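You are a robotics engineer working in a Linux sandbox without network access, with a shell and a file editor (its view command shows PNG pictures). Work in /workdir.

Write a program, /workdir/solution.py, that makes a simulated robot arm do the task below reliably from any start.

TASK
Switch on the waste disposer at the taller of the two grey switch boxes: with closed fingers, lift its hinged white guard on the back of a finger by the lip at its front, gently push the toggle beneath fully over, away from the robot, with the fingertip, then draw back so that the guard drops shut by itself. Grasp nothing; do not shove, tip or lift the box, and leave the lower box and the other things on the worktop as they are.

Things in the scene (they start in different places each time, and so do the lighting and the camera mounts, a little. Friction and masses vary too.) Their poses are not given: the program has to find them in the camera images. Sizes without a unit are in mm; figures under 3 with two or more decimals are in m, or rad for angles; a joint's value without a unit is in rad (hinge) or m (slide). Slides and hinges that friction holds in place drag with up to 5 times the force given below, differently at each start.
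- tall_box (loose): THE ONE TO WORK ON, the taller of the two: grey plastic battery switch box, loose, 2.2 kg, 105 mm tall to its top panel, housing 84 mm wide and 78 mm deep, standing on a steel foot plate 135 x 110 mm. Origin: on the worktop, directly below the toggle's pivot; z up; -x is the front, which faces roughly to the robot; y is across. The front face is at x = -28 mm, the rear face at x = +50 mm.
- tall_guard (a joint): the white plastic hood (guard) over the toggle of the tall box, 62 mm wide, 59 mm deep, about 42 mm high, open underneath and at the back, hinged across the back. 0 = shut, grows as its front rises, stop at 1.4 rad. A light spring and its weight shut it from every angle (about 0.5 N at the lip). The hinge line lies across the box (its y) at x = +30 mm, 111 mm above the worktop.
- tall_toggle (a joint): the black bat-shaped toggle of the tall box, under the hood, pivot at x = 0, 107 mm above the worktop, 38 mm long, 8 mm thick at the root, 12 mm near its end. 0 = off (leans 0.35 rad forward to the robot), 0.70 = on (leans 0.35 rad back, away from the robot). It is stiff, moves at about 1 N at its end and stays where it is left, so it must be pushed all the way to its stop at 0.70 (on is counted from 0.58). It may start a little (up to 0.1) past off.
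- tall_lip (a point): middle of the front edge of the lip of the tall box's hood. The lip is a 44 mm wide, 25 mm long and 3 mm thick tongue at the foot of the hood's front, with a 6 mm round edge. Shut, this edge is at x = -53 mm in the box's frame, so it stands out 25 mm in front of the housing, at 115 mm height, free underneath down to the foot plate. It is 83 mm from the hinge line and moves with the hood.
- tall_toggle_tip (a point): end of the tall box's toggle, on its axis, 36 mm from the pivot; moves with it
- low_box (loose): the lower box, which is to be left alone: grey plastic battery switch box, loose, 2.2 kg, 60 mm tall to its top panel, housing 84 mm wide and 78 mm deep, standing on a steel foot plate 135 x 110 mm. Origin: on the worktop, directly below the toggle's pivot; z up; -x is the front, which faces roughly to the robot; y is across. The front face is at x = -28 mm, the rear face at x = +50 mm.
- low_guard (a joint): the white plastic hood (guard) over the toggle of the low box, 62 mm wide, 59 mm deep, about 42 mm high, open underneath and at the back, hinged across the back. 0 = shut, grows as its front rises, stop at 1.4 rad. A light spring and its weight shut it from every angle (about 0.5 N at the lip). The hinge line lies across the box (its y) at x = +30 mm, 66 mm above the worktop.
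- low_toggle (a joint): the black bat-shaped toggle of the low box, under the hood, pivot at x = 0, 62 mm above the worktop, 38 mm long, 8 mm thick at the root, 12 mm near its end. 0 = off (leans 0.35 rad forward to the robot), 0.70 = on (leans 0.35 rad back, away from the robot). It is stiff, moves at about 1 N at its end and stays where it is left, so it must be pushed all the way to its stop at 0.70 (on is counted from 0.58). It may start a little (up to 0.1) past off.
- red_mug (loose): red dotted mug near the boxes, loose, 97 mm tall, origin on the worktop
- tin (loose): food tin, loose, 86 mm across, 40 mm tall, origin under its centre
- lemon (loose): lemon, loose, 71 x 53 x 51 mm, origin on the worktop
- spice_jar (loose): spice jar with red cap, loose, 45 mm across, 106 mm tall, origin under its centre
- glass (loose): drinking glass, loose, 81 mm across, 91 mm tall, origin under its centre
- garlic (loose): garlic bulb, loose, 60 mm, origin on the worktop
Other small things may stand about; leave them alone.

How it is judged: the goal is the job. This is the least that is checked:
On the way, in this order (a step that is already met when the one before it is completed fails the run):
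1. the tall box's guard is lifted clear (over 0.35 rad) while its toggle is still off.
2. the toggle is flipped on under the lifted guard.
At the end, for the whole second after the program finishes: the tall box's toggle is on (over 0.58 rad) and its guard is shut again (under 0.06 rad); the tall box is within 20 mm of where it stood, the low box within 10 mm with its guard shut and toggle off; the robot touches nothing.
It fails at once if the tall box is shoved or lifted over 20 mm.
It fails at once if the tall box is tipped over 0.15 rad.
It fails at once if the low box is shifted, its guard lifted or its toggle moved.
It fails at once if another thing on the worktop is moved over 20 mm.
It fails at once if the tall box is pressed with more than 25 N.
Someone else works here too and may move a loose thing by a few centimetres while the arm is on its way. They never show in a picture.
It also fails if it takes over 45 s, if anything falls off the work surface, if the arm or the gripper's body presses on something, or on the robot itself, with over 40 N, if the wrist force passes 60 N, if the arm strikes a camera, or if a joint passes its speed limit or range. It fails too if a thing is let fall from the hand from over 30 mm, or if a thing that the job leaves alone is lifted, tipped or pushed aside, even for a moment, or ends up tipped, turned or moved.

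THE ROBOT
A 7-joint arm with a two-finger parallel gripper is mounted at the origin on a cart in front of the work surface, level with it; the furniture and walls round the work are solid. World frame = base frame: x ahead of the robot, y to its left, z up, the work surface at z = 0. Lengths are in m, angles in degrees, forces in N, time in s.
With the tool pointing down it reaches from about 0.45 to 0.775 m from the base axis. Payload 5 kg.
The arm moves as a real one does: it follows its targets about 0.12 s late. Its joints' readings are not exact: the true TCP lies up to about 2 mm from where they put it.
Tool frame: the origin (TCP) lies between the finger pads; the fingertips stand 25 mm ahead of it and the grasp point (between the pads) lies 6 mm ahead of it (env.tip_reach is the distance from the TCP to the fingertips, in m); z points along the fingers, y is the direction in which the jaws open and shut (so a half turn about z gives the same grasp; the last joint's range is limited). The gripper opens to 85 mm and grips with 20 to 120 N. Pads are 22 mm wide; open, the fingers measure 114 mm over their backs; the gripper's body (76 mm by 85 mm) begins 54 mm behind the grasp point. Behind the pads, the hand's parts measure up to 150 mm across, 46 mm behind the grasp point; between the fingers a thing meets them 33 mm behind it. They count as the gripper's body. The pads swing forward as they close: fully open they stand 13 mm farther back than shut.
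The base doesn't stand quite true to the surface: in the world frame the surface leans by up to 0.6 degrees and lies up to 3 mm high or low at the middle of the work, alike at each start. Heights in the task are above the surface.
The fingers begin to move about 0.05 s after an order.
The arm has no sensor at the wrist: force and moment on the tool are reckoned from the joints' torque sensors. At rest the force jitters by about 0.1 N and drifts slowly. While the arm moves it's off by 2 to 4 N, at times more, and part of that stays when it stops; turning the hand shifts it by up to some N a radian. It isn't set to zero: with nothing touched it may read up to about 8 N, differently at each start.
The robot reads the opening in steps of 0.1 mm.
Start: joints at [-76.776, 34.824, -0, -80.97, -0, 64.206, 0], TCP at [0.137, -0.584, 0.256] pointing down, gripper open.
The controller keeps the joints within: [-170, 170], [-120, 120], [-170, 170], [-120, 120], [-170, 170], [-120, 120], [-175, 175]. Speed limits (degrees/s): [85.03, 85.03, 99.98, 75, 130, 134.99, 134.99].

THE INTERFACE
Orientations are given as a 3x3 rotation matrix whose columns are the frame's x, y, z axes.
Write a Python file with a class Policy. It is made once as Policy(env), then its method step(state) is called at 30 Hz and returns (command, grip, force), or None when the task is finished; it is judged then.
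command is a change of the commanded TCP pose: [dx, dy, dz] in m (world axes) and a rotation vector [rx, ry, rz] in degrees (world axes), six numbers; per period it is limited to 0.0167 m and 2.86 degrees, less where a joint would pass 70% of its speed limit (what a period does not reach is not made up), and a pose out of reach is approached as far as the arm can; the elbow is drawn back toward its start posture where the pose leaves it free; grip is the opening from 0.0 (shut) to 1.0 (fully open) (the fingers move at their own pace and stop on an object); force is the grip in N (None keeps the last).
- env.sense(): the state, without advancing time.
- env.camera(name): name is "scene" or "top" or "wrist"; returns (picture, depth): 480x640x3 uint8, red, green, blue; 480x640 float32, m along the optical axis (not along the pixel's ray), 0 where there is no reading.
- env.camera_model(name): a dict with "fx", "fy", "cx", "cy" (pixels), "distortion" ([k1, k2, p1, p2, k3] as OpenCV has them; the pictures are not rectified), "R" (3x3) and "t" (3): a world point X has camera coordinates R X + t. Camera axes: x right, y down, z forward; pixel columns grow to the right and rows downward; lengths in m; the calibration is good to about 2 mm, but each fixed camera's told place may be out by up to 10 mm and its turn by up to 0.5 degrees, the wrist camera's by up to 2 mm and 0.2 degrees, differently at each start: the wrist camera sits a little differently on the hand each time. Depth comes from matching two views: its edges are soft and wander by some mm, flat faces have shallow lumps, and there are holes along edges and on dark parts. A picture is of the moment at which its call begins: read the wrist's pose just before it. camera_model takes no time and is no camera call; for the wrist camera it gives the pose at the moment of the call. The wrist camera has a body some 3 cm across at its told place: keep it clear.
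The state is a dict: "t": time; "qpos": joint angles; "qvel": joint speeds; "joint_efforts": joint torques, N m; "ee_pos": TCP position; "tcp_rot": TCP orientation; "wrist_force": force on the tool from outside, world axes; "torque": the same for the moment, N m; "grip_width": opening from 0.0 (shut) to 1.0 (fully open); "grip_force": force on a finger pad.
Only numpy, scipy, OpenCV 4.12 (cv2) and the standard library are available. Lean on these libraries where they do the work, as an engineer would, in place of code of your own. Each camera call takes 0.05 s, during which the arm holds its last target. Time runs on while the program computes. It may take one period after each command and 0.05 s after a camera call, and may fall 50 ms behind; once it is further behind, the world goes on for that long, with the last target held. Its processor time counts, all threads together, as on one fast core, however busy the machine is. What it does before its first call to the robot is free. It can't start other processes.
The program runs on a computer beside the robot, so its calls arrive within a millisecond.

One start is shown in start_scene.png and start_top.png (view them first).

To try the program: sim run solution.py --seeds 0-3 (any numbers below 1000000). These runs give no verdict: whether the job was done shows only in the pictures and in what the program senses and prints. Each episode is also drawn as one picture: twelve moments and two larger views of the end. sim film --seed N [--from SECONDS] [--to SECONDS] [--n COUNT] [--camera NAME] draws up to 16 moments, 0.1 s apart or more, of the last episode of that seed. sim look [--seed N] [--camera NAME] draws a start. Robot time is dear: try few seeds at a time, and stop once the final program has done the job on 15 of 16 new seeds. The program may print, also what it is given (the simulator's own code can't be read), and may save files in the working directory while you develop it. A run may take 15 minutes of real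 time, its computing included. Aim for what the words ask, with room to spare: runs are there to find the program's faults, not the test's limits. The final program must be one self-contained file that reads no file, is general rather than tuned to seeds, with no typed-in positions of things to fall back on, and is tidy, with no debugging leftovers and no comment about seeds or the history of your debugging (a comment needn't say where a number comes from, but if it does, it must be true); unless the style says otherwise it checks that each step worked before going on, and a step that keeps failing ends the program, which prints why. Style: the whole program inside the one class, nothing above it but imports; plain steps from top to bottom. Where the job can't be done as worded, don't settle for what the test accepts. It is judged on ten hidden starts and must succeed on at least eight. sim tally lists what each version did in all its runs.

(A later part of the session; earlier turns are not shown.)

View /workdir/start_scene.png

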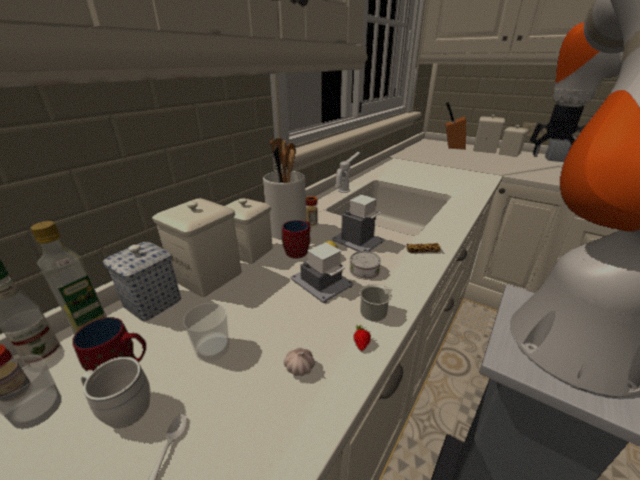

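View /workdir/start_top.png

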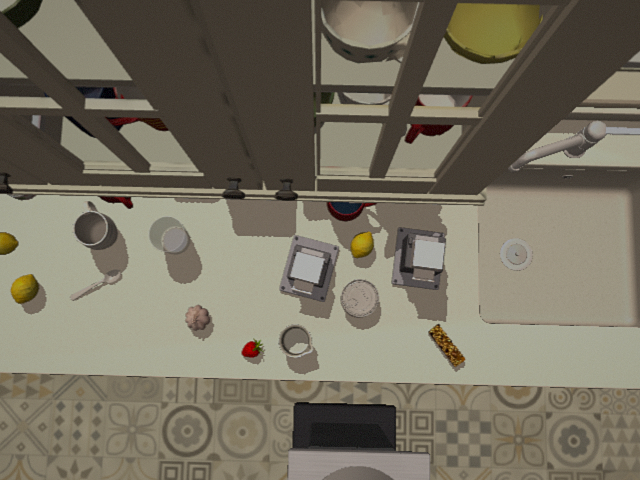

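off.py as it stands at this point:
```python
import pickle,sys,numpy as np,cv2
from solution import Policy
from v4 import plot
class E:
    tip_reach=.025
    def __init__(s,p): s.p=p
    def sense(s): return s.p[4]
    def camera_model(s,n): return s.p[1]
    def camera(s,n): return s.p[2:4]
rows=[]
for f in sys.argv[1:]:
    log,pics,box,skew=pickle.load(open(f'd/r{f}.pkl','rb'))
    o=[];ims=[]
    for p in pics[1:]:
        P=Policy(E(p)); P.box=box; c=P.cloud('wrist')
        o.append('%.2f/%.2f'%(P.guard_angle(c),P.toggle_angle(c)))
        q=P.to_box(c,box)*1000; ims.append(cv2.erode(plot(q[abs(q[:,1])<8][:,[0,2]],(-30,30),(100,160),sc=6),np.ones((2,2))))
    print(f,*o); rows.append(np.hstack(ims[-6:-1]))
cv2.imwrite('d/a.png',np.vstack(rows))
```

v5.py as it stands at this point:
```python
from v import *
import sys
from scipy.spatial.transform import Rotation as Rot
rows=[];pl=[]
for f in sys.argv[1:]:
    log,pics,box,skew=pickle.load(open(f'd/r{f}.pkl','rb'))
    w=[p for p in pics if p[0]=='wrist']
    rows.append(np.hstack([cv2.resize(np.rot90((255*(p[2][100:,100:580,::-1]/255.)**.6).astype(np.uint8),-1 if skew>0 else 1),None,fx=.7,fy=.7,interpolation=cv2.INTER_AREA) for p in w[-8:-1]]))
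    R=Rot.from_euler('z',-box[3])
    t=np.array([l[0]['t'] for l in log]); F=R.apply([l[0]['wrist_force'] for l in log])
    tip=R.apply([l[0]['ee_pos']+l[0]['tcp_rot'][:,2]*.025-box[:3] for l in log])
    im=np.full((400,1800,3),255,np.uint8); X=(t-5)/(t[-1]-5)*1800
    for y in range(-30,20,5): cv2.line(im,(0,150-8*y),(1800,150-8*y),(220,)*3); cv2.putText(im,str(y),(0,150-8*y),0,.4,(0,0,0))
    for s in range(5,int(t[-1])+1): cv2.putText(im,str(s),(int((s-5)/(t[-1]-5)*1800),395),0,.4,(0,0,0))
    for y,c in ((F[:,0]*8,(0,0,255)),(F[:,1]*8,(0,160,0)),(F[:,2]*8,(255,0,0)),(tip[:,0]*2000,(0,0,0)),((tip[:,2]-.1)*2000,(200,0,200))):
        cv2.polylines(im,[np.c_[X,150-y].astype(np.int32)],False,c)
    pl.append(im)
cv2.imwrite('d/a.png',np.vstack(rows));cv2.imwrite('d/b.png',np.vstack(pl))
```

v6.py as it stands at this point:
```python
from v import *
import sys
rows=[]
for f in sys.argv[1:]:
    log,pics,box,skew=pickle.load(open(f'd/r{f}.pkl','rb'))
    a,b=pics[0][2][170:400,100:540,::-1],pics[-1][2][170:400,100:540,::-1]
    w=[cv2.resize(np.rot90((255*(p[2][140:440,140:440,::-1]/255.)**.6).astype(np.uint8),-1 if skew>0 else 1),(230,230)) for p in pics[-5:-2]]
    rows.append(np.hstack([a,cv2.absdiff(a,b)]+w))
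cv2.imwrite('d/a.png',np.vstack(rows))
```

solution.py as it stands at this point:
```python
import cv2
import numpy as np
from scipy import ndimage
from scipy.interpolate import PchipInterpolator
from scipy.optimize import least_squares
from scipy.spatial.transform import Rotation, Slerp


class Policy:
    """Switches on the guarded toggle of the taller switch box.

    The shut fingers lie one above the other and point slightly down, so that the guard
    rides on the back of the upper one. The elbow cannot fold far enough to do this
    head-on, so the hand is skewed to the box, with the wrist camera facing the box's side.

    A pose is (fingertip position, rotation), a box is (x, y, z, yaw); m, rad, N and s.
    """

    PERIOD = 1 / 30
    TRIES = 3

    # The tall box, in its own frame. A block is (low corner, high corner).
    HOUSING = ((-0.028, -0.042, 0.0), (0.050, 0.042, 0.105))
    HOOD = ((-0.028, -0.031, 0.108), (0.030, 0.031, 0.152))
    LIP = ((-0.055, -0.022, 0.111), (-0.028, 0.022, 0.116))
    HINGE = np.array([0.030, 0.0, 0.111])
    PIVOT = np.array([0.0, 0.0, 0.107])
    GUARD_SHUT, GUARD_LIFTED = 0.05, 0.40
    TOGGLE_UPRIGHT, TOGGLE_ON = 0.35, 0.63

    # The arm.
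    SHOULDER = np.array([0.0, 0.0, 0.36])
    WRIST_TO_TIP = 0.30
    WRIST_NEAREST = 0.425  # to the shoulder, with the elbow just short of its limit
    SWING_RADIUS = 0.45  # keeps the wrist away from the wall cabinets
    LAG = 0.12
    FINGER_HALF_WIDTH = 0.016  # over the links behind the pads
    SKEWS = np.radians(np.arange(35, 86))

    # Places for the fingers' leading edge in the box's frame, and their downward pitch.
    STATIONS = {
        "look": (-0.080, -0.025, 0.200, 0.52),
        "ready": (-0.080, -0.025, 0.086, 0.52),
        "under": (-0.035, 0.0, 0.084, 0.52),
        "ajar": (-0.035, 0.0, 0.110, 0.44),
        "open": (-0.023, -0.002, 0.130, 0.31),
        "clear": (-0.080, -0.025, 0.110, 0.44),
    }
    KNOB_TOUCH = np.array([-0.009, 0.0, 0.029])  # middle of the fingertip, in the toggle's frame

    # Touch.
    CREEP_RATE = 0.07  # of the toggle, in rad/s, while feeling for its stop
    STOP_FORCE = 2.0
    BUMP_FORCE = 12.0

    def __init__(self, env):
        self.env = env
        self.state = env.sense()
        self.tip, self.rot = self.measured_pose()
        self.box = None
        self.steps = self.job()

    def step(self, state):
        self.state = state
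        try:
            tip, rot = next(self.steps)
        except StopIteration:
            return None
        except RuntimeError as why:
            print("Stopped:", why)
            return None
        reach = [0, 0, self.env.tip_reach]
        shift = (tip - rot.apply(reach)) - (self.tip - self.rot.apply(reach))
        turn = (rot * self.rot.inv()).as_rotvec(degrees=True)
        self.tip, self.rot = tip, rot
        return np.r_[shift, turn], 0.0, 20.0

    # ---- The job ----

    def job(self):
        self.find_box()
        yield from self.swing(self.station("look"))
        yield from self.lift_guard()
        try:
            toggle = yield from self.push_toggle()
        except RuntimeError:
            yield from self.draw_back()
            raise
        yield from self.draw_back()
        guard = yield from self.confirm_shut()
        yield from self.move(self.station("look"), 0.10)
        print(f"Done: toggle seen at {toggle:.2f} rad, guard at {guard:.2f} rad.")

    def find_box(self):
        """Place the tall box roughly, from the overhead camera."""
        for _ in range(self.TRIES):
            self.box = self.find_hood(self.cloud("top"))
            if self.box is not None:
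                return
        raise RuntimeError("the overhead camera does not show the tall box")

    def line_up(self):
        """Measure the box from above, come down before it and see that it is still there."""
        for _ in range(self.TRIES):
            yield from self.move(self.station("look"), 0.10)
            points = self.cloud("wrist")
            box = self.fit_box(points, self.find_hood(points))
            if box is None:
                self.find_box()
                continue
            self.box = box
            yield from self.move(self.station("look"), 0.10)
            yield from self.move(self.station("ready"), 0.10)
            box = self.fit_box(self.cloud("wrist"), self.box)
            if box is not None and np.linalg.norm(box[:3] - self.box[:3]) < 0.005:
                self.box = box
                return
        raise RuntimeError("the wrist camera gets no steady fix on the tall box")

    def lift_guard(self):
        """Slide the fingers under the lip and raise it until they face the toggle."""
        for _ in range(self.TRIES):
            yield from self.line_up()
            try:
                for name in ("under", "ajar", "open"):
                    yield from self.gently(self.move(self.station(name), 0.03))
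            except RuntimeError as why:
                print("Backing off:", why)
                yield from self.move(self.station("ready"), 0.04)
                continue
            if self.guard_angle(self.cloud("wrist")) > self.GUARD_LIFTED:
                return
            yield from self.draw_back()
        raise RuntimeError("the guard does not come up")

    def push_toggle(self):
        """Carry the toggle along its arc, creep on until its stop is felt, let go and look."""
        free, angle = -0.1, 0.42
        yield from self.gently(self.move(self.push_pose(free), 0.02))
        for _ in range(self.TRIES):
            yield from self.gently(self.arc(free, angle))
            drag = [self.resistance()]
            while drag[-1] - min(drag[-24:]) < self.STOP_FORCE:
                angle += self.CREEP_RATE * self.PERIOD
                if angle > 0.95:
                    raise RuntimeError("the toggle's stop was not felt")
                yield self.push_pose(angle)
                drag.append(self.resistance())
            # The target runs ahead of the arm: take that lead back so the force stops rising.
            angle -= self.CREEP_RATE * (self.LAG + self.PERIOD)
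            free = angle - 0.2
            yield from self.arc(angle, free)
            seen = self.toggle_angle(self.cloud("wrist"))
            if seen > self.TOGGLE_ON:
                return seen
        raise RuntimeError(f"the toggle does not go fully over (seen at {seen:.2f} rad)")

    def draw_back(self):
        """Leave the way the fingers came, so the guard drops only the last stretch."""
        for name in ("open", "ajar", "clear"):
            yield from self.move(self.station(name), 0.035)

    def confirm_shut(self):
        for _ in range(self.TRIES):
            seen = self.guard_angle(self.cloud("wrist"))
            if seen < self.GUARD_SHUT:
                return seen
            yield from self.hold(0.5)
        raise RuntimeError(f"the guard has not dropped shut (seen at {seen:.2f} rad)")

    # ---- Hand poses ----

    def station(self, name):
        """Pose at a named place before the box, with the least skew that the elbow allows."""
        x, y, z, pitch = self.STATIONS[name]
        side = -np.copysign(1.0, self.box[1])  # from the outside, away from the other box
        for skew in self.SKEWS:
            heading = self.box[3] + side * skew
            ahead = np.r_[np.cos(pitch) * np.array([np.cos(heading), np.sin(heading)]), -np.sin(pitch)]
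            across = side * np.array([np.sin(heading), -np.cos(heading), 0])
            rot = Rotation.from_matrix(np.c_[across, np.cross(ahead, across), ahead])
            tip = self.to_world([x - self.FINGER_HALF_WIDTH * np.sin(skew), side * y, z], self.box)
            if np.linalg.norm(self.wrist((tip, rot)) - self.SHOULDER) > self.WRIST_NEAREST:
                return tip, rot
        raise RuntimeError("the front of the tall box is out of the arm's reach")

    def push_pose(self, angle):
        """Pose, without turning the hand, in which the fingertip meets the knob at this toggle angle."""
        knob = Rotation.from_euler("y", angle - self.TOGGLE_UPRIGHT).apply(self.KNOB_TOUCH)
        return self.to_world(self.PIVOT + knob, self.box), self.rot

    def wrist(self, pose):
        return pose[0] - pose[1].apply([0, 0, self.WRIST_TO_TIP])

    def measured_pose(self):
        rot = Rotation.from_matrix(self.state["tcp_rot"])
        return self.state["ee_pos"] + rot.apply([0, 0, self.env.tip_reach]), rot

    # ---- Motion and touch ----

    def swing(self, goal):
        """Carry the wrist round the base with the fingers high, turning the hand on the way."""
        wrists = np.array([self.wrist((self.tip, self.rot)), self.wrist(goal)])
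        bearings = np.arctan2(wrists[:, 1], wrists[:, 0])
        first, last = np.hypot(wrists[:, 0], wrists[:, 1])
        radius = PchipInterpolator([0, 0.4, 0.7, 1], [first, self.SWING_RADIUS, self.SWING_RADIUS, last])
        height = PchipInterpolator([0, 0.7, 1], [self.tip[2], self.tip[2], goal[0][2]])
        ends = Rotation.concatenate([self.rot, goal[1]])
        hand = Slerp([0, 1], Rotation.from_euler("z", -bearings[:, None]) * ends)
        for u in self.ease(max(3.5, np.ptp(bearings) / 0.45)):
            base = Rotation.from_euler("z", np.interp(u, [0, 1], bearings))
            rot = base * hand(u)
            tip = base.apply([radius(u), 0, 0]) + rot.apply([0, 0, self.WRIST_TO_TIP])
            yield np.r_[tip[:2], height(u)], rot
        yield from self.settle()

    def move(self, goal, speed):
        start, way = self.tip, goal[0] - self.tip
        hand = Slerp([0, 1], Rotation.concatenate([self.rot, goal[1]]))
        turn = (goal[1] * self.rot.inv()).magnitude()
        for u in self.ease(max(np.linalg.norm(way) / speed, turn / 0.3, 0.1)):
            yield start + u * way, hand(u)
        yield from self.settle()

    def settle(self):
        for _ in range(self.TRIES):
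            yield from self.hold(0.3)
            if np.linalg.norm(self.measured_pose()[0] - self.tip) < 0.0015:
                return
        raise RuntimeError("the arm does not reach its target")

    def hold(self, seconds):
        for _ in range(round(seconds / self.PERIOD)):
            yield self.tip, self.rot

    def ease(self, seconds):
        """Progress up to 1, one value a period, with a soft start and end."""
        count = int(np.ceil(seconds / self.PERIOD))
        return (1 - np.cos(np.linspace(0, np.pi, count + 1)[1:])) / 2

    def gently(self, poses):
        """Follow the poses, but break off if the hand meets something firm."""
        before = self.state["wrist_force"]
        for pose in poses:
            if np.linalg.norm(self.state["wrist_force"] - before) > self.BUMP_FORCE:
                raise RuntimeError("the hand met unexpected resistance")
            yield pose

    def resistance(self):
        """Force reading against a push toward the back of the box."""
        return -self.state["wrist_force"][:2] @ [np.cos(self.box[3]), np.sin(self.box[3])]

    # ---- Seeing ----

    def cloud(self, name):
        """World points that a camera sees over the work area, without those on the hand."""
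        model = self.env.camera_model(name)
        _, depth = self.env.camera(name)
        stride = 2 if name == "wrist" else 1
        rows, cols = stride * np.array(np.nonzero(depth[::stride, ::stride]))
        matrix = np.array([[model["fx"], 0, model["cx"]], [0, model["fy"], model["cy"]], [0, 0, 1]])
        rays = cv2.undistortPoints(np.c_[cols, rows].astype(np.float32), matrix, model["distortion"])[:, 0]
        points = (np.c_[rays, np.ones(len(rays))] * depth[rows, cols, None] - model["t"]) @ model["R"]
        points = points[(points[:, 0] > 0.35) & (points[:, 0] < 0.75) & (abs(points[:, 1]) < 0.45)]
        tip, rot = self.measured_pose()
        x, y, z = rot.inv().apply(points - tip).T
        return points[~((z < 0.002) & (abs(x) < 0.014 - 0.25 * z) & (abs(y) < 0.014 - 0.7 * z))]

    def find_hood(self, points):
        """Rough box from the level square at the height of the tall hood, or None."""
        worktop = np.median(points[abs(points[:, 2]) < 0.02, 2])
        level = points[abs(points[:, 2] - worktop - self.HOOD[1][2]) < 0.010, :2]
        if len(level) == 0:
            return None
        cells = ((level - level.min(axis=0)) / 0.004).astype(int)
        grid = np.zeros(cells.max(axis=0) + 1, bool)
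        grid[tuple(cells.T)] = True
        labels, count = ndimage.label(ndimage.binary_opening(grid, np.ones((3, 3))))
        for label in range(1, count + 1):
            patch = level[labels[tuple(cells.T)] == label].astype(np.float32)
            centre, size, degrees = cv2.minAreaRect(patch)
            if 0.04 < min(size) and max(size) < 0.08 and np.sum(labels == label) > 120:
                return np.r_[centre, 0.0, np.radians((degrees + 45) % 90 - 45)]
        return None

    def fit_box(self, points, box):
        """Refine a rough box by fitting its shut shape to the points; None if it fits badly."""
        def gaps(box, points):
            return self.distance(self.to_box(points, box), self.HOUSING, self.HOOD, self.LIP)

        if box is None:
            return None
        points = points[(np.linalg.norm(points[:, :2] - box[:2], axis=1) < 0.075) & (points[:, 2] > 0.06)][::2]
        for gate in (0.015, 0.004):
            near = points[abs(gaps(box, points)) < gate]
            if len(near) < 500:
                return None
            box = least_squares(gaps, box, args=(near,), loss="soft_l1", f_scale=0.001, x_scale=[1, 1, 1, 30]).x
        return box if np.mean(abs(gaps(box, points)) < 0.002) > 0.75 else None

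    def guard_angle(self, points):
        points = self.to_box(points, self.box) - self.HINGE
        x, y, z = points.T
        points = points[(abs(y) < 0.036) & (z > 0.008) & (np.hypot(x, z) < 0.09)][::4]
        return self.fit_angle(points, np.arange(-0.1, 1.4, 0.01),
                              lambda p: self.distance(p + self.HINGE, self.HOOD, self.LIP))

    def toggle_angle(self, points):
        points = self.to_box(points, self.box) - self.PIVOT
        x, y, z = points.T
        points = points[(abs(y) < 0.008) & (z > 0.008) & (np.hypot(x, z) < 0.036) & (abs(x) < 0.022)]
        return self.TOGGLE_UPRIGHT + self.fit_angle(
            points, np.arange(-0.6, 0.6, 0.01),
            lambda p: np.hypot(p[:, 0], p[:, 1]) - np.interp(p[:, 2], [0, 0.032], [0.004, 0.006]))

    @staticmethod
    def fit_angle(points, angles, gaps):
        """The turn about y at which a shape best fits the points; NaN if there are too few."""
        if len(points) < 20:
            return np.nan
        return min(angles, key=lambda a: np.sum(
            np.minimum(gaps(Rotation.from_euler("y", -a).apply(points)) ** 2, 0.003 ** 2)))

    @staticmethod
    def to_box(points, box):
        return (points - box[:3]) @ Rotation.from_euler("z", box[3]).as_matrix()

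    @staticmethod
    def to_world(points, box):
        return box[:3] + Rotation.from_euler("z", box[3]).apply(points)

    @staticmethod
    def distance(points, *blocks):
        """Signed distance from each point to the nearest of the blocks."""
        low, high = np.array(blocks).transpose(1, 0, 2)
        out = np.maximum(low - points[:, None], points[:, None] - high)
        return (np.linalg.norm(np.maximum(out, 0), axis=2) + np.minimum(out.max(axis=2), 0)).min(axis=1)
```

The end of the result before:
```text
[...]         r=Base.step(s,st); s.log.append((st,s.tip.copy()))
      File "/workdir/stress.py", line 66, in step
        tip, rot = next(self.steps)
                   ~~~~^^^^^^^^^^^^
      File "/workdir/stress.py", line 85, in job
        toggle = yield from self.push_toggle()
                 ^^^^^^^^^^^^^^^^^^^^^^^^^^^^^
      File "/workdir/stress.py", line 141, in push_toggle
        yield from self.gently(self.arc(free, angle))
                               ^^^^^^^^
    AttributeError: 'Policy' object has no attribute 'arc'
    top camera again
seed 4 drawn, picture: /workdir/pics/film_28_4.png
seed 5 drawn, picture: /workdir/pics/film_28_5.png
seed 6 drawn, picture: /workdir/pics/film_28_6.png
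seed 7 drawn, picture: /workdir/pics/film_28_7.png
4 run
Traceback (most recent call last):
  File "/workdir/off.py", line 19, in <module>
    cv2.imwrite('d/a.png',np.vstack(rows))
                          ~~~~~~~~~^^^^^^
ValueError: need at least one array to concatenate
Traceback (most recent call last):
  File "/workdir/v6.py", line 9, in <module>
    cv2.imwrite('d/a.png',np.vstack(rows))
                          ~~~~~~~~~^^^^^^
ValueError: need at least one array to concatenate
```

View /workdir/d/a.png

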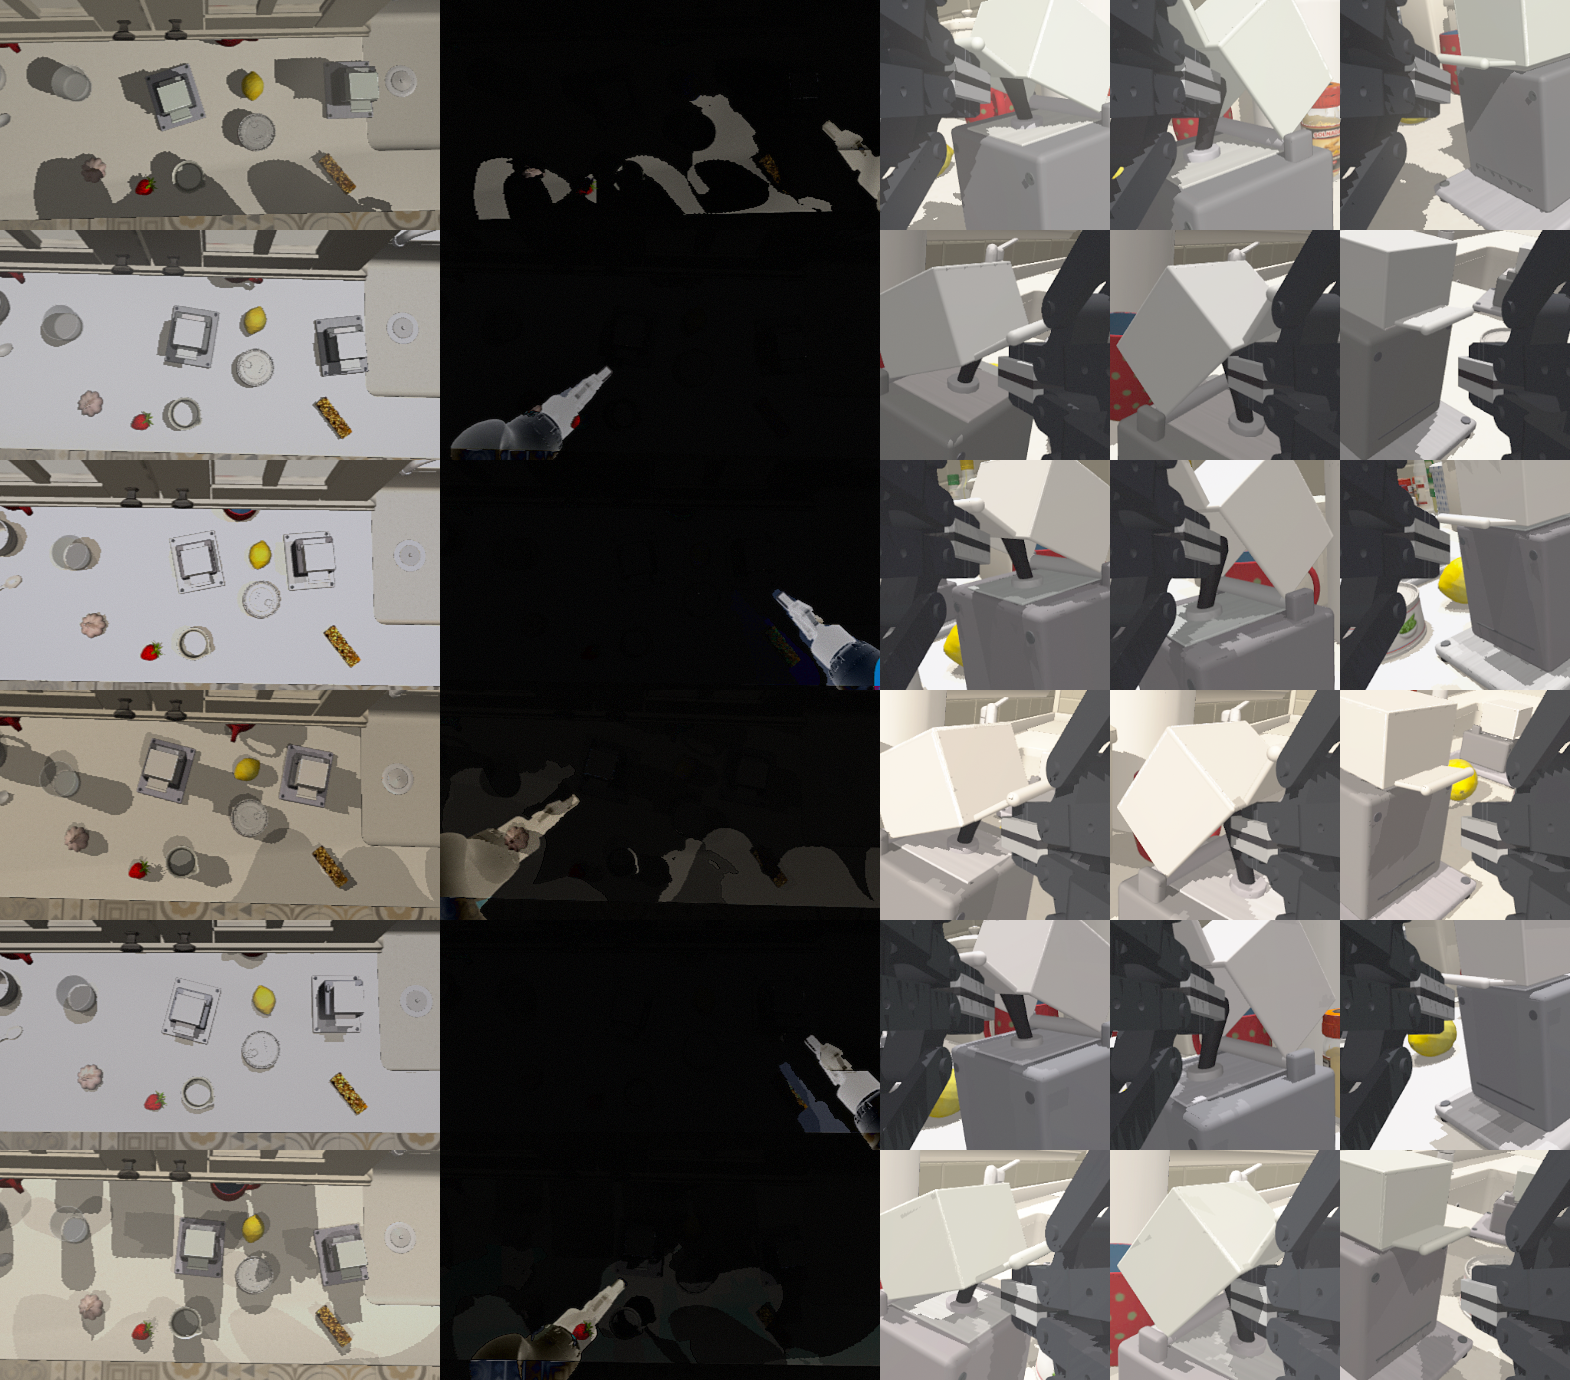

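```bash
cd /workdir; python3 - <<'E'
import re
for f in ('solution.py','stress.py'):
    s=open(f).read()
    s=s.replace("free, angle = -0.1, 0.42","free, angle = -0.2, 0.42").replace('''    def settle(self):''','''    def arc(self, start, end):
        """Move the fingertip along the knob's path, from one toggle angle to another."""
        for u in self.ease(abs(end - start) / self.PUSH_RATE):
            yield self.push_pose(start + u * (end - start))
        yield from self.hold(0.2)

    def settle(self):''').replace('''    CREEP_RATE = 0.07  # of the toggle, in rad/s, while feeling for its stop''','''    PUSH_RATE = 0.25  # of the toggle, in rad/s
    CREEP_RATE = 0.07  # the same while feeling for its stop''')
    open(f,'w').write(s)
from solution import Policy
print({n for n in re.findall(r'self\.(\w+)',open('solution.py').read()) if not hasattr(Policy,n)})
E
sim run stress.py --seeds 5-7 | tee d/out; ids=$(grep -o 'd/r[0-9]*' d/out | cut -c4-); python3 off.py $ids; python3 v5.py $ids 2>/dev/null;  python3 v6.py $ids
```

View /workdir/d/a.png

```text
{'tip', 'state', 'box', 'steps', 'rot', 'env'}
seed 5: ran (26.41 s, 0.14 s of it while the program computed)
  peaks (forces smoothed over 0.04 s; joint_speed as a share of its limit): {'wrist_N': 4.47, 'joint_speed': 0.38}
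  printed:
    Done: toggle seen at 0.72 rad, guard at 0.01 rad.
    shift mm [0.3 0.4 0.3 0.1] top->wrist [-35.  34.   2.  51.]
    d/r576.pkl box [ 0.555 -0.192  0.002 -0.13 ] skew 48.0 max|q| [ 80.  64.  37. 112.  59.  64.  59.]
seed 6: ran (29.67 s, 0.14 s of it while the program computed)
  peaks (forces smoothed over 0.04 s; joint_speed as a share of its limit): {'wrist_N': 6.77, 'joint_speed': 0.45}
  printed:
    Done: toggle seen at 0.71 rad, guard at 0.01 rad.
    shift mm [-0.7 -0.2 -0.3  0.6] top->wrist [-51. -10.   1. -71.]
    d/r6982.pkl box [ 0.586  0.159  0.001 -0.081] skew -35.0 max|q| [ 77.  63.  35. 112.  77.  67.  64.]
seed 7: ran (27.54 s, 0.11 s of it while the program computed)
  peaks (forces smoothed over 0.04 s; joint_speed as a share of its limit): {'wrist_N': 7.57, 'joint_speed': 0.37}
  printed:
    top camera again
    Done: toggle seen at 0.72 rad, guard at -0.00 rad.
    shift mm [ 0.2  0.3  0.4 -0.2] top->wrist [  6. -48.   3.  54.]
    d/r7857.pkl box [ 0.571 -0.132  0.003 -0.162] skew 57.0 max|q| [ 77.  64.  36. 112.  58.  64.  59.]
seed 5 drawn, picture: /workdir/pics/film_31_5.png
seed 6 drawn, picture: /workdir/pics/film_31_6.png
seed 7 drawn, picture: /workdir/pics/film_31_7.png
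3 run
576 0.01/nan 0.01/nan 0.51/0.06 0.94/0.72 0.01/nan 0.01/nan -0.10/nan
6982 -0.00/nan 0.01/nan 0.48/0.15 0.93/0.71 0.01/nan -0.00/nan 0.07/nan
7857 0.01/nan -0.10/nan 0.01/nan -0.00/nan 0.51/0.04 0.97/0.72 -0.00/nan 0.01/nan -0.10/nan
```

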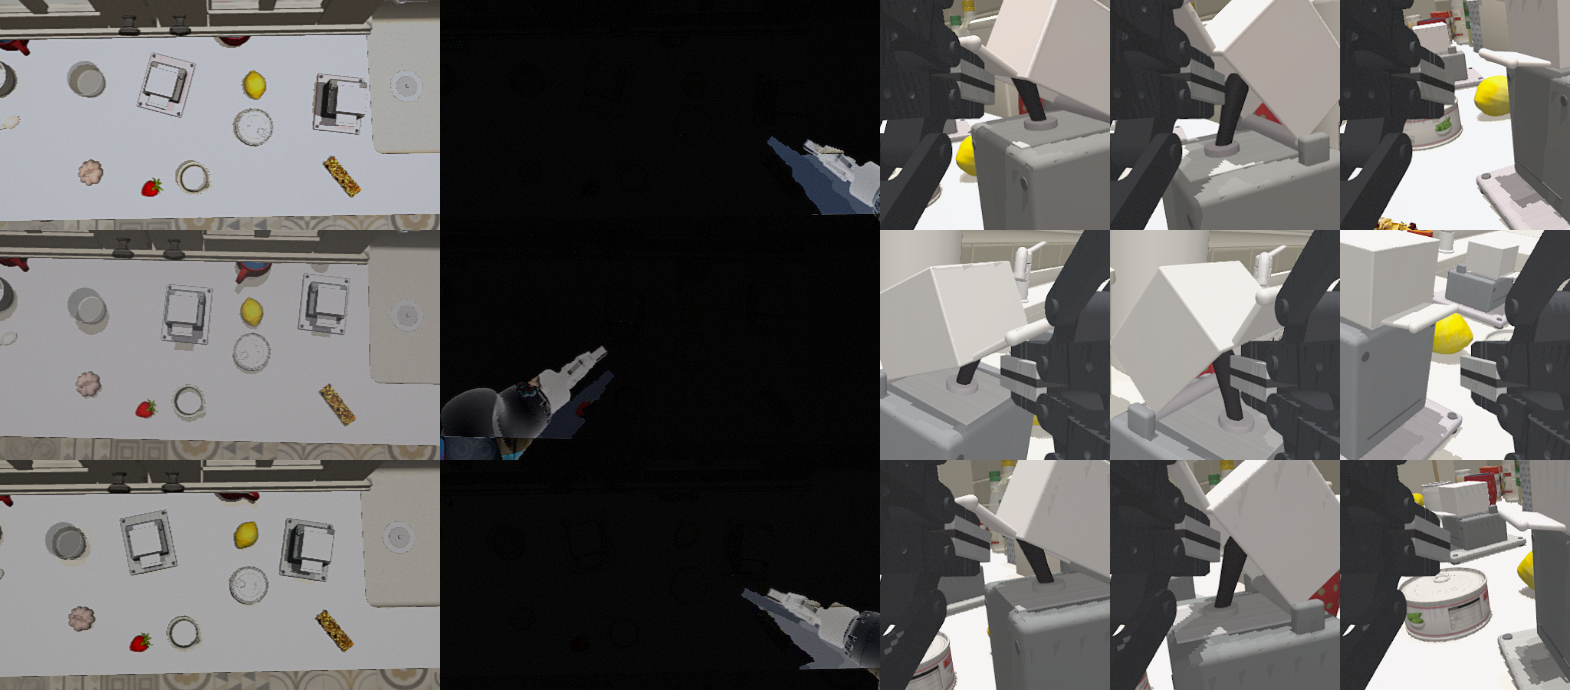

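```bash
cd /workdir; sed -n 1,200p solution.py; sim run solution.py --seeds 1000-1007
```

```text
import cv2
import numpy as np
from scipy import ndimage
from scipy.interpolate import PchipInterpolator
from scipy.optimize import least_squares
from scipy.spatial.transform import Rotation, Slerp


class Policy:
    """Switches on the guarded toggle of the taller switch box.

    The shut fingers lie one above the other and point slightly down, so that the guard
    rides on the back of the upper one. The elbow cannot fold far enough to do this
    head-on, so the hand is skewed to the box, with the wrist camera facing the box's side.

    A pose is (fingertip position, rotation), a box is (x, y, z, yaw); m, rad, N and s.
    """

    PERIOD = 1 / 30
    TRIES = 3

    # The tall box, in its own frame. A block is (low corner, high corner).
    HOUSING = ((-0.028, -0.042, 0.0), (0.050, 0.042, 0.105))
    HOOD = ((-0.028, -0.031, 0.108), (0.030, 0.031, 0.152))
    LIP = ((-0.055, -0.022, 0.111), (-0.028, 0.022, 0.116))
    HINGE = np.array([0.030, 0.0, 0.111])
    PIVOT = np.array([0.0, 0.0, 0.107])
    GUARD_SHUT, GUARD_LIFTED = 0.05, 0.40
    TOGGLE_UPRIGHT, TOGGLE_ON = 0.35, 0.63

    # The arm.
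    SHOULDER = np.array([0.0, 0.0, 0.36])
    WRIST_TO_TIP = 0.30
    WRIST_NEAREST = 0.425  # to the shoulder, with the elbow just short of its limit
    SWING_RADIUS = 0.45  # keeps the wrist away from the wall cabinets
    LAG = 0.12
    FINGER_HALF_WIDTH = 0.016  # over the links behind the pads
    SKEWS = np.radians(np.arange(35, 86))

    # Places for the fingers' leading edge in the box's frame, and their downward pitch.
    STATIONS = {
        "look": (-0.080, -0.025, 0.200, 0.52),
        "ready": (-0.080, -0.025, 0.086, 0.52),
        "under": (-0.035, 0.0, 0.084, 0.52),
        "ajar": (-0.035, 0.0, 0.110, 0.44),
        "open": (-0.023, -0.002, 0.130, 0.31),
        "clear": (-0.080, -0.025, 0.110, 0.44),
    }
    KNOB_TOUCH = np.array([-0.009, 0.0, 0.029])  # middle of the fingertip, in the toggle's frame

    # Touch.
    PUSH_RATE = 0.25  # of the toggle, in rad/s
    CREEP_RATE = 0.07  # the same while feeling for its stop
    STOP_FORCE = 2.0
    BUMP_FORCE = 12.0

    def __init__(self, env):
        self.env = env
        self.state = env.sense()
        self.tip, self.rot = self.measured_pose()
        self.box = None
        self.steps = self.job()

    def step(self, state):
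        self.state = state
        try:
            tip, rot = next(self.steps)
        except StopIteration:
            return None
        except RuntimeError as why:
            print("Stopped:", why)
            return None
        reach = [0, 0, self.env.tip_reach]
        shift = (tip - rot.apply(reach)) - (self.tip - self.rot.apply(reach))
        turn = (rot * self.rot.inv()).as_rotvec(degrees=True)
        self.tip, self.rot = tip, rot
        return np.r_[shift, turn], 0.0, 20.0

    # ---- The job ----

    def job(self):
        self.find_box()
        yield from self.swing(self.station("look"))
        yield from self.lift_guard()
        try:
            toggle = yield from self.push_toggle()
        except RuntimeError:
            yield from self.draw_back()
            raise
        yield from self.draw_back()
        guard = yield from self.confirm_shut()
        yield from self.move(self.station("look"), 0.10)
        print(f"Done: toggle seen at {toggle:.2f} rad, guard at {guard:.2f} rad.")

    def find_box(self):
        """Place the tall box roughly, from the overhead camera."""
        for _ in range(self.TRIES):
            self.box = self.find_hood(self.cloud("top"))
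            if self.box is not None:
                return
        raise RuntimeError("the overhead camera does not show the tall box")

    def line_up(self):
        """Measure the box from above, come down before it and see that it is still there."""
        for _ in range(self.TRIES):
            yield from self.move(self.station("look"), 0.10)
            points = self.cloud("wrist")
            box = self.fit_box(points, self.find_hood(points))
            if box is None:
                self.find_box()
                continue
            self.box = box
            yield from self.move(self.station("look"), 0.10)
            yield from self.move(self.station("ready"), 0.10)
            box = self.fit_box(self.cloud("wrist"), self.box)
            if box is not None and np.linalg.norm(box[:3] - self.box[:3]) < 0.005:
                self.box = box
                return
        raise RuntimeError("the wrist camera gets no steady fix on the tall box")

    def lift_guard(self):
        """Slide the fingers under the lip and raise it until they face the toggle."""
        for _ in range(self.TRIES):
            yield from self.line_up()
            try:
                for name in ("under", "ajar", "open"):
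                    yield from self.gently(self.move(self.station(name), 0.03))
            except RuntimeError as why:
                print("Backing off:", why)
                yield from self.move(self.station("ready"), 0.04)
                continue
            if self.guard_angle(self.cloud("wrist")) > self.GUARD_LIFTED:
                return
            yield from self.draw_back()
        raise RuntimeError("the guard does not come up")

    def push_toggle(self):
        """Carry the toggle along its arc, creep on until its stop is felt, let go and look."""
        free, angle = -0.2, 0.42
        yield from self.gently(self.move(self.push_pose(free), 0.02))
        for _ in range(self.TRIES):
            yield from self.gently(self.arc(free, angle))
            drag = [self.resistance()]
            while drag[-1] - min(drag[-24:]) < self.STOP_FORCE:
                angle += self.CREEP_RATE * self.PERIOD
                if angle > 0.95:
                    raise RuntimeError("the toggle's stop was not felt")
                yield self.push_pose(angle)
                drag.append(self.resistance())
            # The target runs ahead of the arm: take that lead back so the force stops rising.
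            angle -= self.CREEP_RATE * (self.LAG + self.PERIOD)
            free = angle - 0.2
            yield from self.arc(angle, free)
            seen = self.toggle_angle(self.cloud("wrist"))
            if seen > self.TOGGLE_ON:
                return seen
        raise RuntimeError(f"the toggle does not go fully over (seen at {seen:.2f} rad)")

    def draw_back(self):
        """Leave the way the fingers came, so the guard drops only the last stretch."""
        for name in ("open", "ajar", "clear"):
            yield from self.move(self.station(name), 0.035)

    def confirm_shut(self):
        for _ in range(self.TRIES):
            seen = self.guard_angle(self.cloud("wrist"))
            if seen < self.GUARD_SHUT:
                return seen
            yield from self.hold(0.5)
        raise RuntimeError(f"the guard has not dropped shut (seen at {seen:.2f} rad)")

    # ---- Hand poses ----

    def station(self, name):
        """Pose at a named place before the box, with the least skew that the elbow allows."""
        x, y, z, pitch = self.STATIONS[name]
        side = -np.copysign(1.0, self.box[1])  # from the outside, away from the other box
        for skew in self.SKEWS:
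            heading = self.box[3] + side * skew
            ahead = np.r_[np.cos(pitch) * np.array([np.cos(heading), np.sin(heading)]), -np.sin(pitch)]
            across = side * np.array([np.sin(heading), -np.cos(heading), 0])
            rot = Rotation.from_matrix(np.c_[across, np.cross(ahead, across), ahead])
            tip = self.to_world([x - self.FINGER_HALF_WIDTH * np.sin(skew), side * y, z], self.box)
            if np.linalg.norm(self.wrist((tip, rot)) - self.SHOULDER) > self.WRIST_NEAREST:
                return tip, rot
        raise RuntimeError("the front of the tall box is out of the arm's reach")

    def push_pose(self, angle):
        """Pose, without turning the hand, in which the fingertip meets the knob at this toggle angle."""
        knob = Rotation.from_euler("y", angle - self.TOGGLE_UPRIGHT).apply(self.KNOB_TOUCH)
        return self.to_world(self.PIVOT + knob, self.box), self.rot

    def wrist(self, pose):
        return pose[0] - pose[1].apply([0, 0, self.WRIST_TO_TIP])

    def measured_pose(self):
        rot = Rotation.from_matrix(self.state["tcp_rot"])
        return self.state["ee_pos"] + rot.apply([0, 0, self.env.tip_reach]), rot

    # ---- Motion and touch ----
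seed 1000: ran (28.69 s, 0.06 s of it while the program computed)
  peaks (forces smoothed over 0.04 s; joint_speed as a share of its limit): {'wrist_N': 7.0, 'joint_speed': 0.44}
  printed:
    Done: toggle seen at 0.71 rad, guard at 0.01 rad.
seed 1001: ran (28.24 s, 0.14 s of it while the program computed)
  peaks (forces smoothed over 0.04 s; joint_speed as a share of its limit): {'wrist_N': 4.63, 'joint_speed': 0.44}
  printed:
    Done: toggle seen at 0.71 rad, guard at 0.02 rad.
seed 1002: ran (28.0 s, 0.13 s of it while the program computed)
  peaks (forces smoothed over 0.04 s; joint_speed as a share of its limit): {'wrist_N': 5.68, 'joint_speed': 0.37}
  printed:
    Done: toggle seen at 0.72 rad, guard at 0.01 rad.
seed 1003: ran (28.57 s, 0.07 s of it while the program computed)
  peaks (forces smoothed over 0.04 s; joint_speed as a share of its limit): {'wrist_N': 5.79, 'joint_speed': 0.45}
  printed:
    Done: toggle seen at 0.72 rad, guard at 0.01 rad.
seed 1004: ran (29.32 s, 0.05 s of it while the program computed)
  peaks (forces smoothed over 0.04 s; joint_speed as a share of its limit): {'wrist_N': 5.91, 'joint_speed': 0.44}
  printed:
    Done: toggle seen at 0.71 rad, guard at 0.01 rad.
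seed 1005: ran (28.92 s, 0.06 s of it while the program computed)
  peaks (forces smoothed over 0.04 s; joint_speed as a share of its limit): {'wrist_N': 6.1, 'joint_speed': 0.45}
  printed:
    Done: toggle seen at 0.71 rad, guard at 0.01 rad.
seed 1006: ran (26.37 s, 0.07 s of it while the program computed)
  peaks (forces smoothed over 0.04 s; joint_speed as a share of its limit): {'wrist_N': 6.77, 'joint_speed': 0.38}
  printed:
    Done: toggle seen at 0.74 rad, guard at 0.01 rad.
seed 1007: ran (26.62 s, 0.09 s of it while the program computed)
  peaks (forces smoothed over 0.04 s; joint_speed as a share of its limit): {'wrist_N': 6.07, 'joint_speed': 0.37}
  printed:
    Done: toggle seen at 0.70 rad, guard at 0.02 rad.
seed 1000 drawn, picture: /workdir/pics/film_39_1000.png
seed 1001 drawn, picture: /workdir/pics/film_39_1001.png
seed 1002 drawn, picture: /workdir/pics/film_39_1002.png
seed 1003 drawn, picture: /workdir/pics/film_39_1003.png
seed 1004 drawn, picture: /workdir/pics/film_39_1004.png
seed 1005 drawn, picture: /workdir/pics/film_39_1005.png
seed 1006 drawn, picture: /workdir/pics/film_39_1006.png
seed 1007 drawn, picture: /workdir/pics/film_39_1007.png
8 run
```

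```bash
cd /workdir; sim run solution.py --seeds 1008-1015 | grep -v drawn; python3 - <<'E'
import cv2,glob,numpy as np
ims=[cv2.imread(glob.glob(f'pics/film_*_{s}.png')[0]) for s in range(1000,1016)]
t=[cv2.resize(i[675:],None,fx=.5,fy=.5,interpolation=cv2.INTER_AREA) for i in ims]; t+=[t[0]*0]*2
cv2.imwrite('d/a.png',np.vstack([np.hstack(t[i:i+3]) for i in range(0,18,3)]))
E
sim film --seed 1000 --from 3 --to 28 --n 16 --camera scene; sim tally
```

View /workdir/d/a.png

```text
seed 1008: ran (28.17 s, 0.14 s of it while the program computed)
  peaks (forces smoothed over 0.04 s; joint_speed as a share of its limit): {'wrist_N': 8.52, 'joint_speed': 0.37}
  printed:
    Done: toggle seen at 0.73 rad, guard at -0.00 rad.
seed 1009: ran (28.28 s, 0.05 s of it while the program computed)
  peaks (forces smoothed over 0.04 s; joint_speed as a share of its limit): {'wrist_N': 8.87, 'joint_speed': 0.44}
  printed:
    Done: toggle seen at 0.71 rad, guard at 0.02 rad.
seed 1010: ran (27.52 s, 0.09 s of it while the program computed)
  peaks (forces smoothed over 0.04 s; joint_speed as a share of its limit): {'wrist_N': 5.31, 'joint_speed': 0.44}
  printed:
    Done: toggle seen at 0.71 rad, guard at 0.01 rad.
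seed 1011: ran (26.55 s, 0.12 s of it while the program computed)
  peaks (forces smoothed over 0.04 s; joint_speed as a share of its limit): {'wrist_N': 7.54, 'joint_speed': 0.38}
  printed:
    Done: toggle seen at 0.71 rad, guard at 0.01 rad.
seed 1012: ran (29.3 s)
  peaks (forces smoothed over 0.04 s; joint_speed as a share of its limit): {'wrist_N': 6.39, 'joint_speed': 0.44}
  printed:
    Done: toggle seen at 0.73 rad, guard at 0.01 rad.
seed 1013: ran (28.48 s, 0.05 s of it while the program computed)
  peaks (forces smoothed over 0.04 s; joint_speed as a share of its limit): {'wrist_N': 4.47, 'joint_speed': 0.45}
  printed:
    Done: toggle seen at 0.71 rad, guard at 0.01 rad.
seed 1014: ran (27.45 s, 0.08 s of it while the program computed)
  peaks (forces smoothed over 0.04 s; joint_speed as a share of its limit): {'wrist_N': 6.16, 'joint_speed': 0.38}
  printed:
    Done: toggle seen at 0.72 rad, guard at 0.01 rad.
seed 1015: ran (27.77 s, 0.07 s of it while the program computed)
  peaks (forces smoothed over 0.04 s; joint_speed as a share of its limit): {'wrist_N': 4.17, 'joint_speed': 0.38}
  printed:
    Done: toggle seen at 0.74 rad, guard at 0.02 rad.
8 run
picture: /workdir/pics/part_0_1000.png
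version 1, probe.py: 8 runs, on seeds 0-7; peak wrist force 0 N, highest fall 0 mm, largest shift of a thing to be left alone 0 mm
version 2, probe2.py: 3 runs, on seeds 2-4; peak wrist force 0 N, highest fall 0 mm, largest shift of a thing to be left alone 0 mm
version 3, dbg.py: 3 runs, on seeds 4-6; peak wrist force 31 N, highest fall 0 mm, largest shift of a thing to be left alone 0 mm
version 4, dbg.py: 4 runs, on seeds 4-7; peak wrist force 8 N, highest fall 0 mm, largest shift of a thing to be left alone 0 mm
version 5, dbg.py: 6 runs, on seeds 20-25; peak wrist force 9 N, highest fall 0 mm, largest shift of a thing to be left alone 0 mm
version 6, stress.py: 4 runs, on seeds 4-7; peak wrist force 7 N, highest fall 0 mm, largest shift of a thing to be left alone 0 mm
version 7, stress.py: 3 runs, on seeds 5-7; peak wrist force 8 N, highest fall 0 mm, largest shift of a thing to be left alone 0 mm
version 8, solution.py as it stands: 16 runs, on seeds 1000-1015; peak wrist force 9 N, highest fall 0 mm, largest shift of a thing to be left alone 0 mm
```

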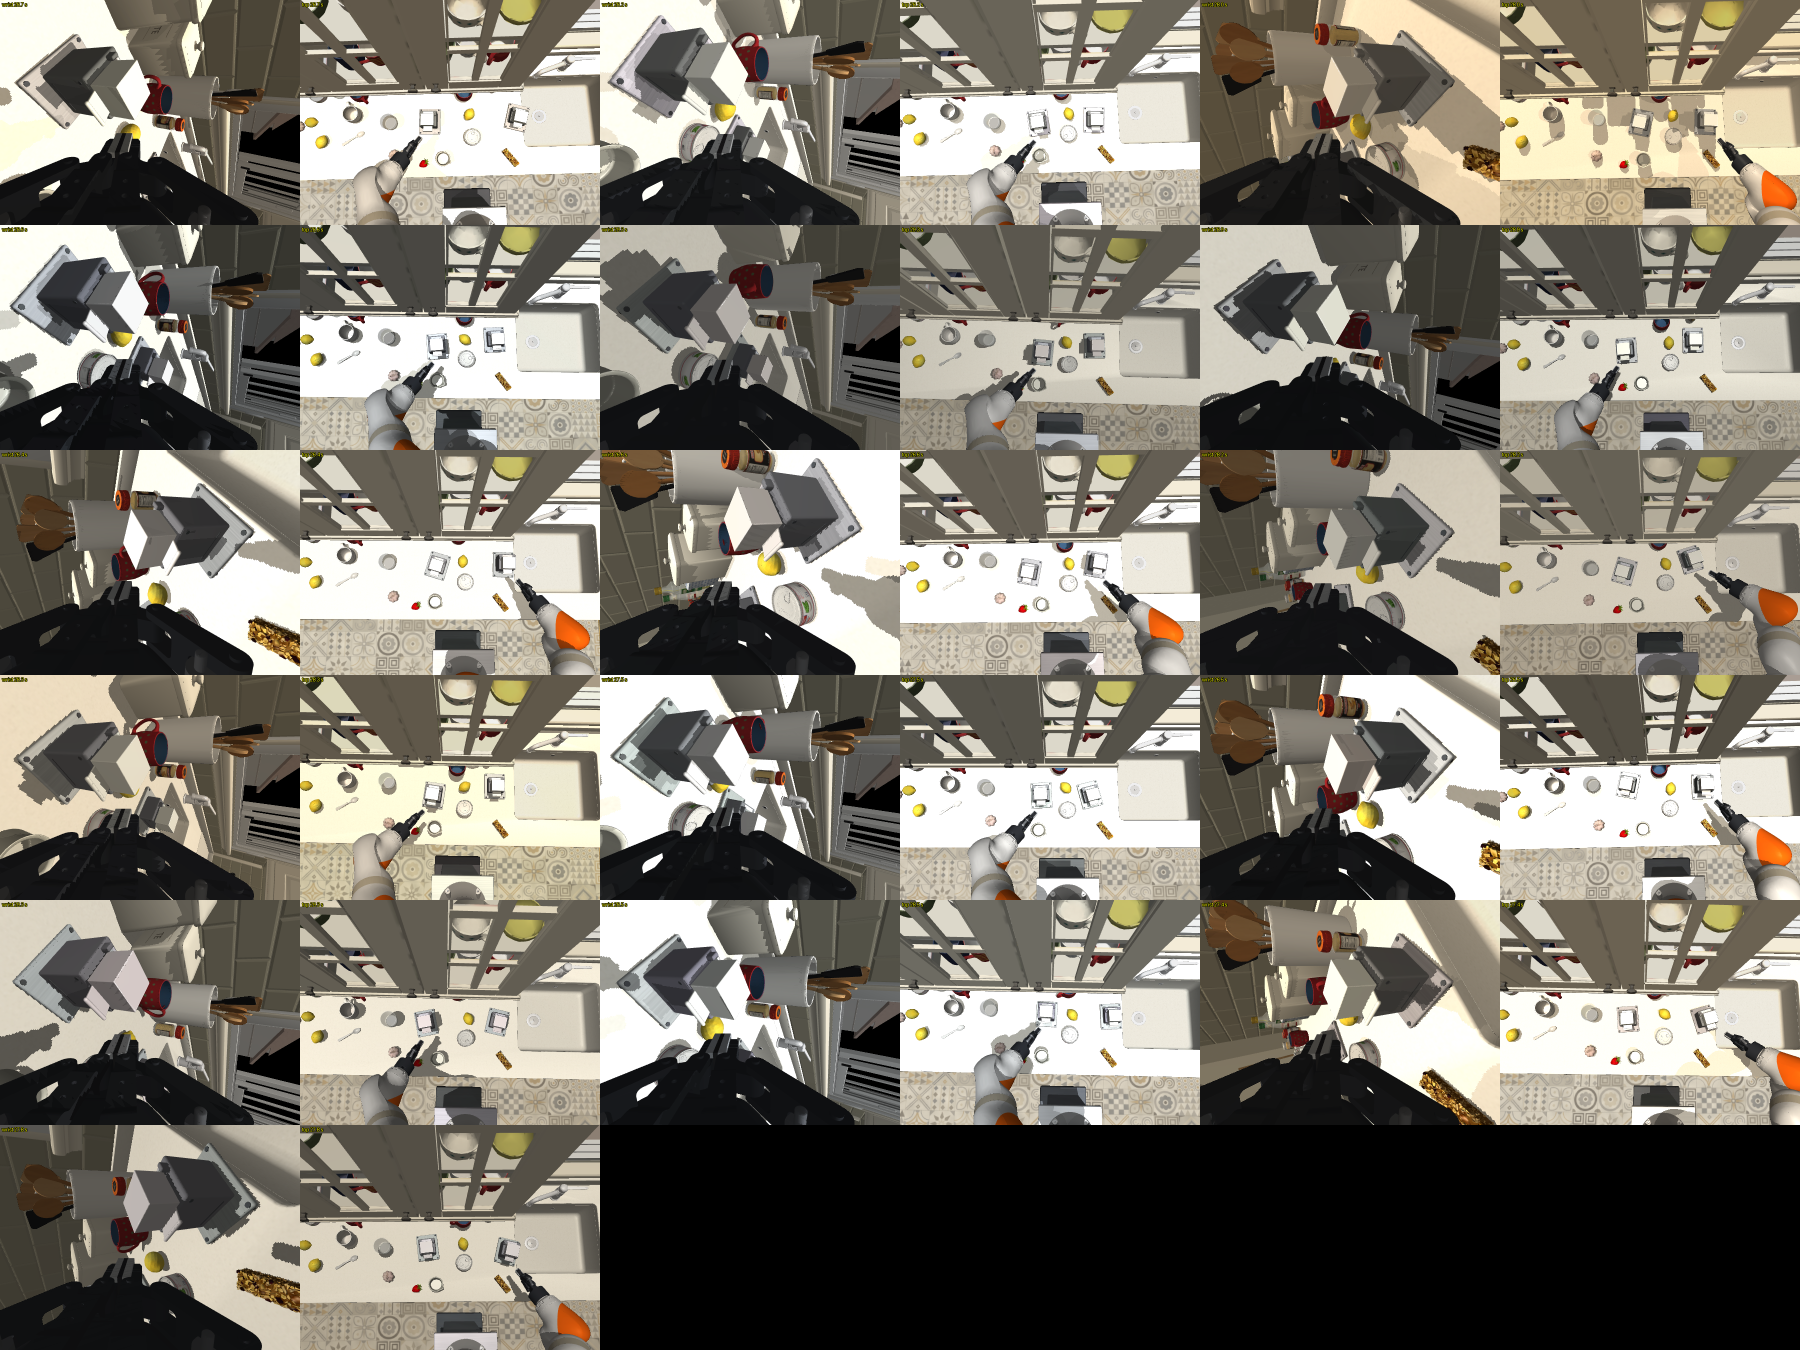

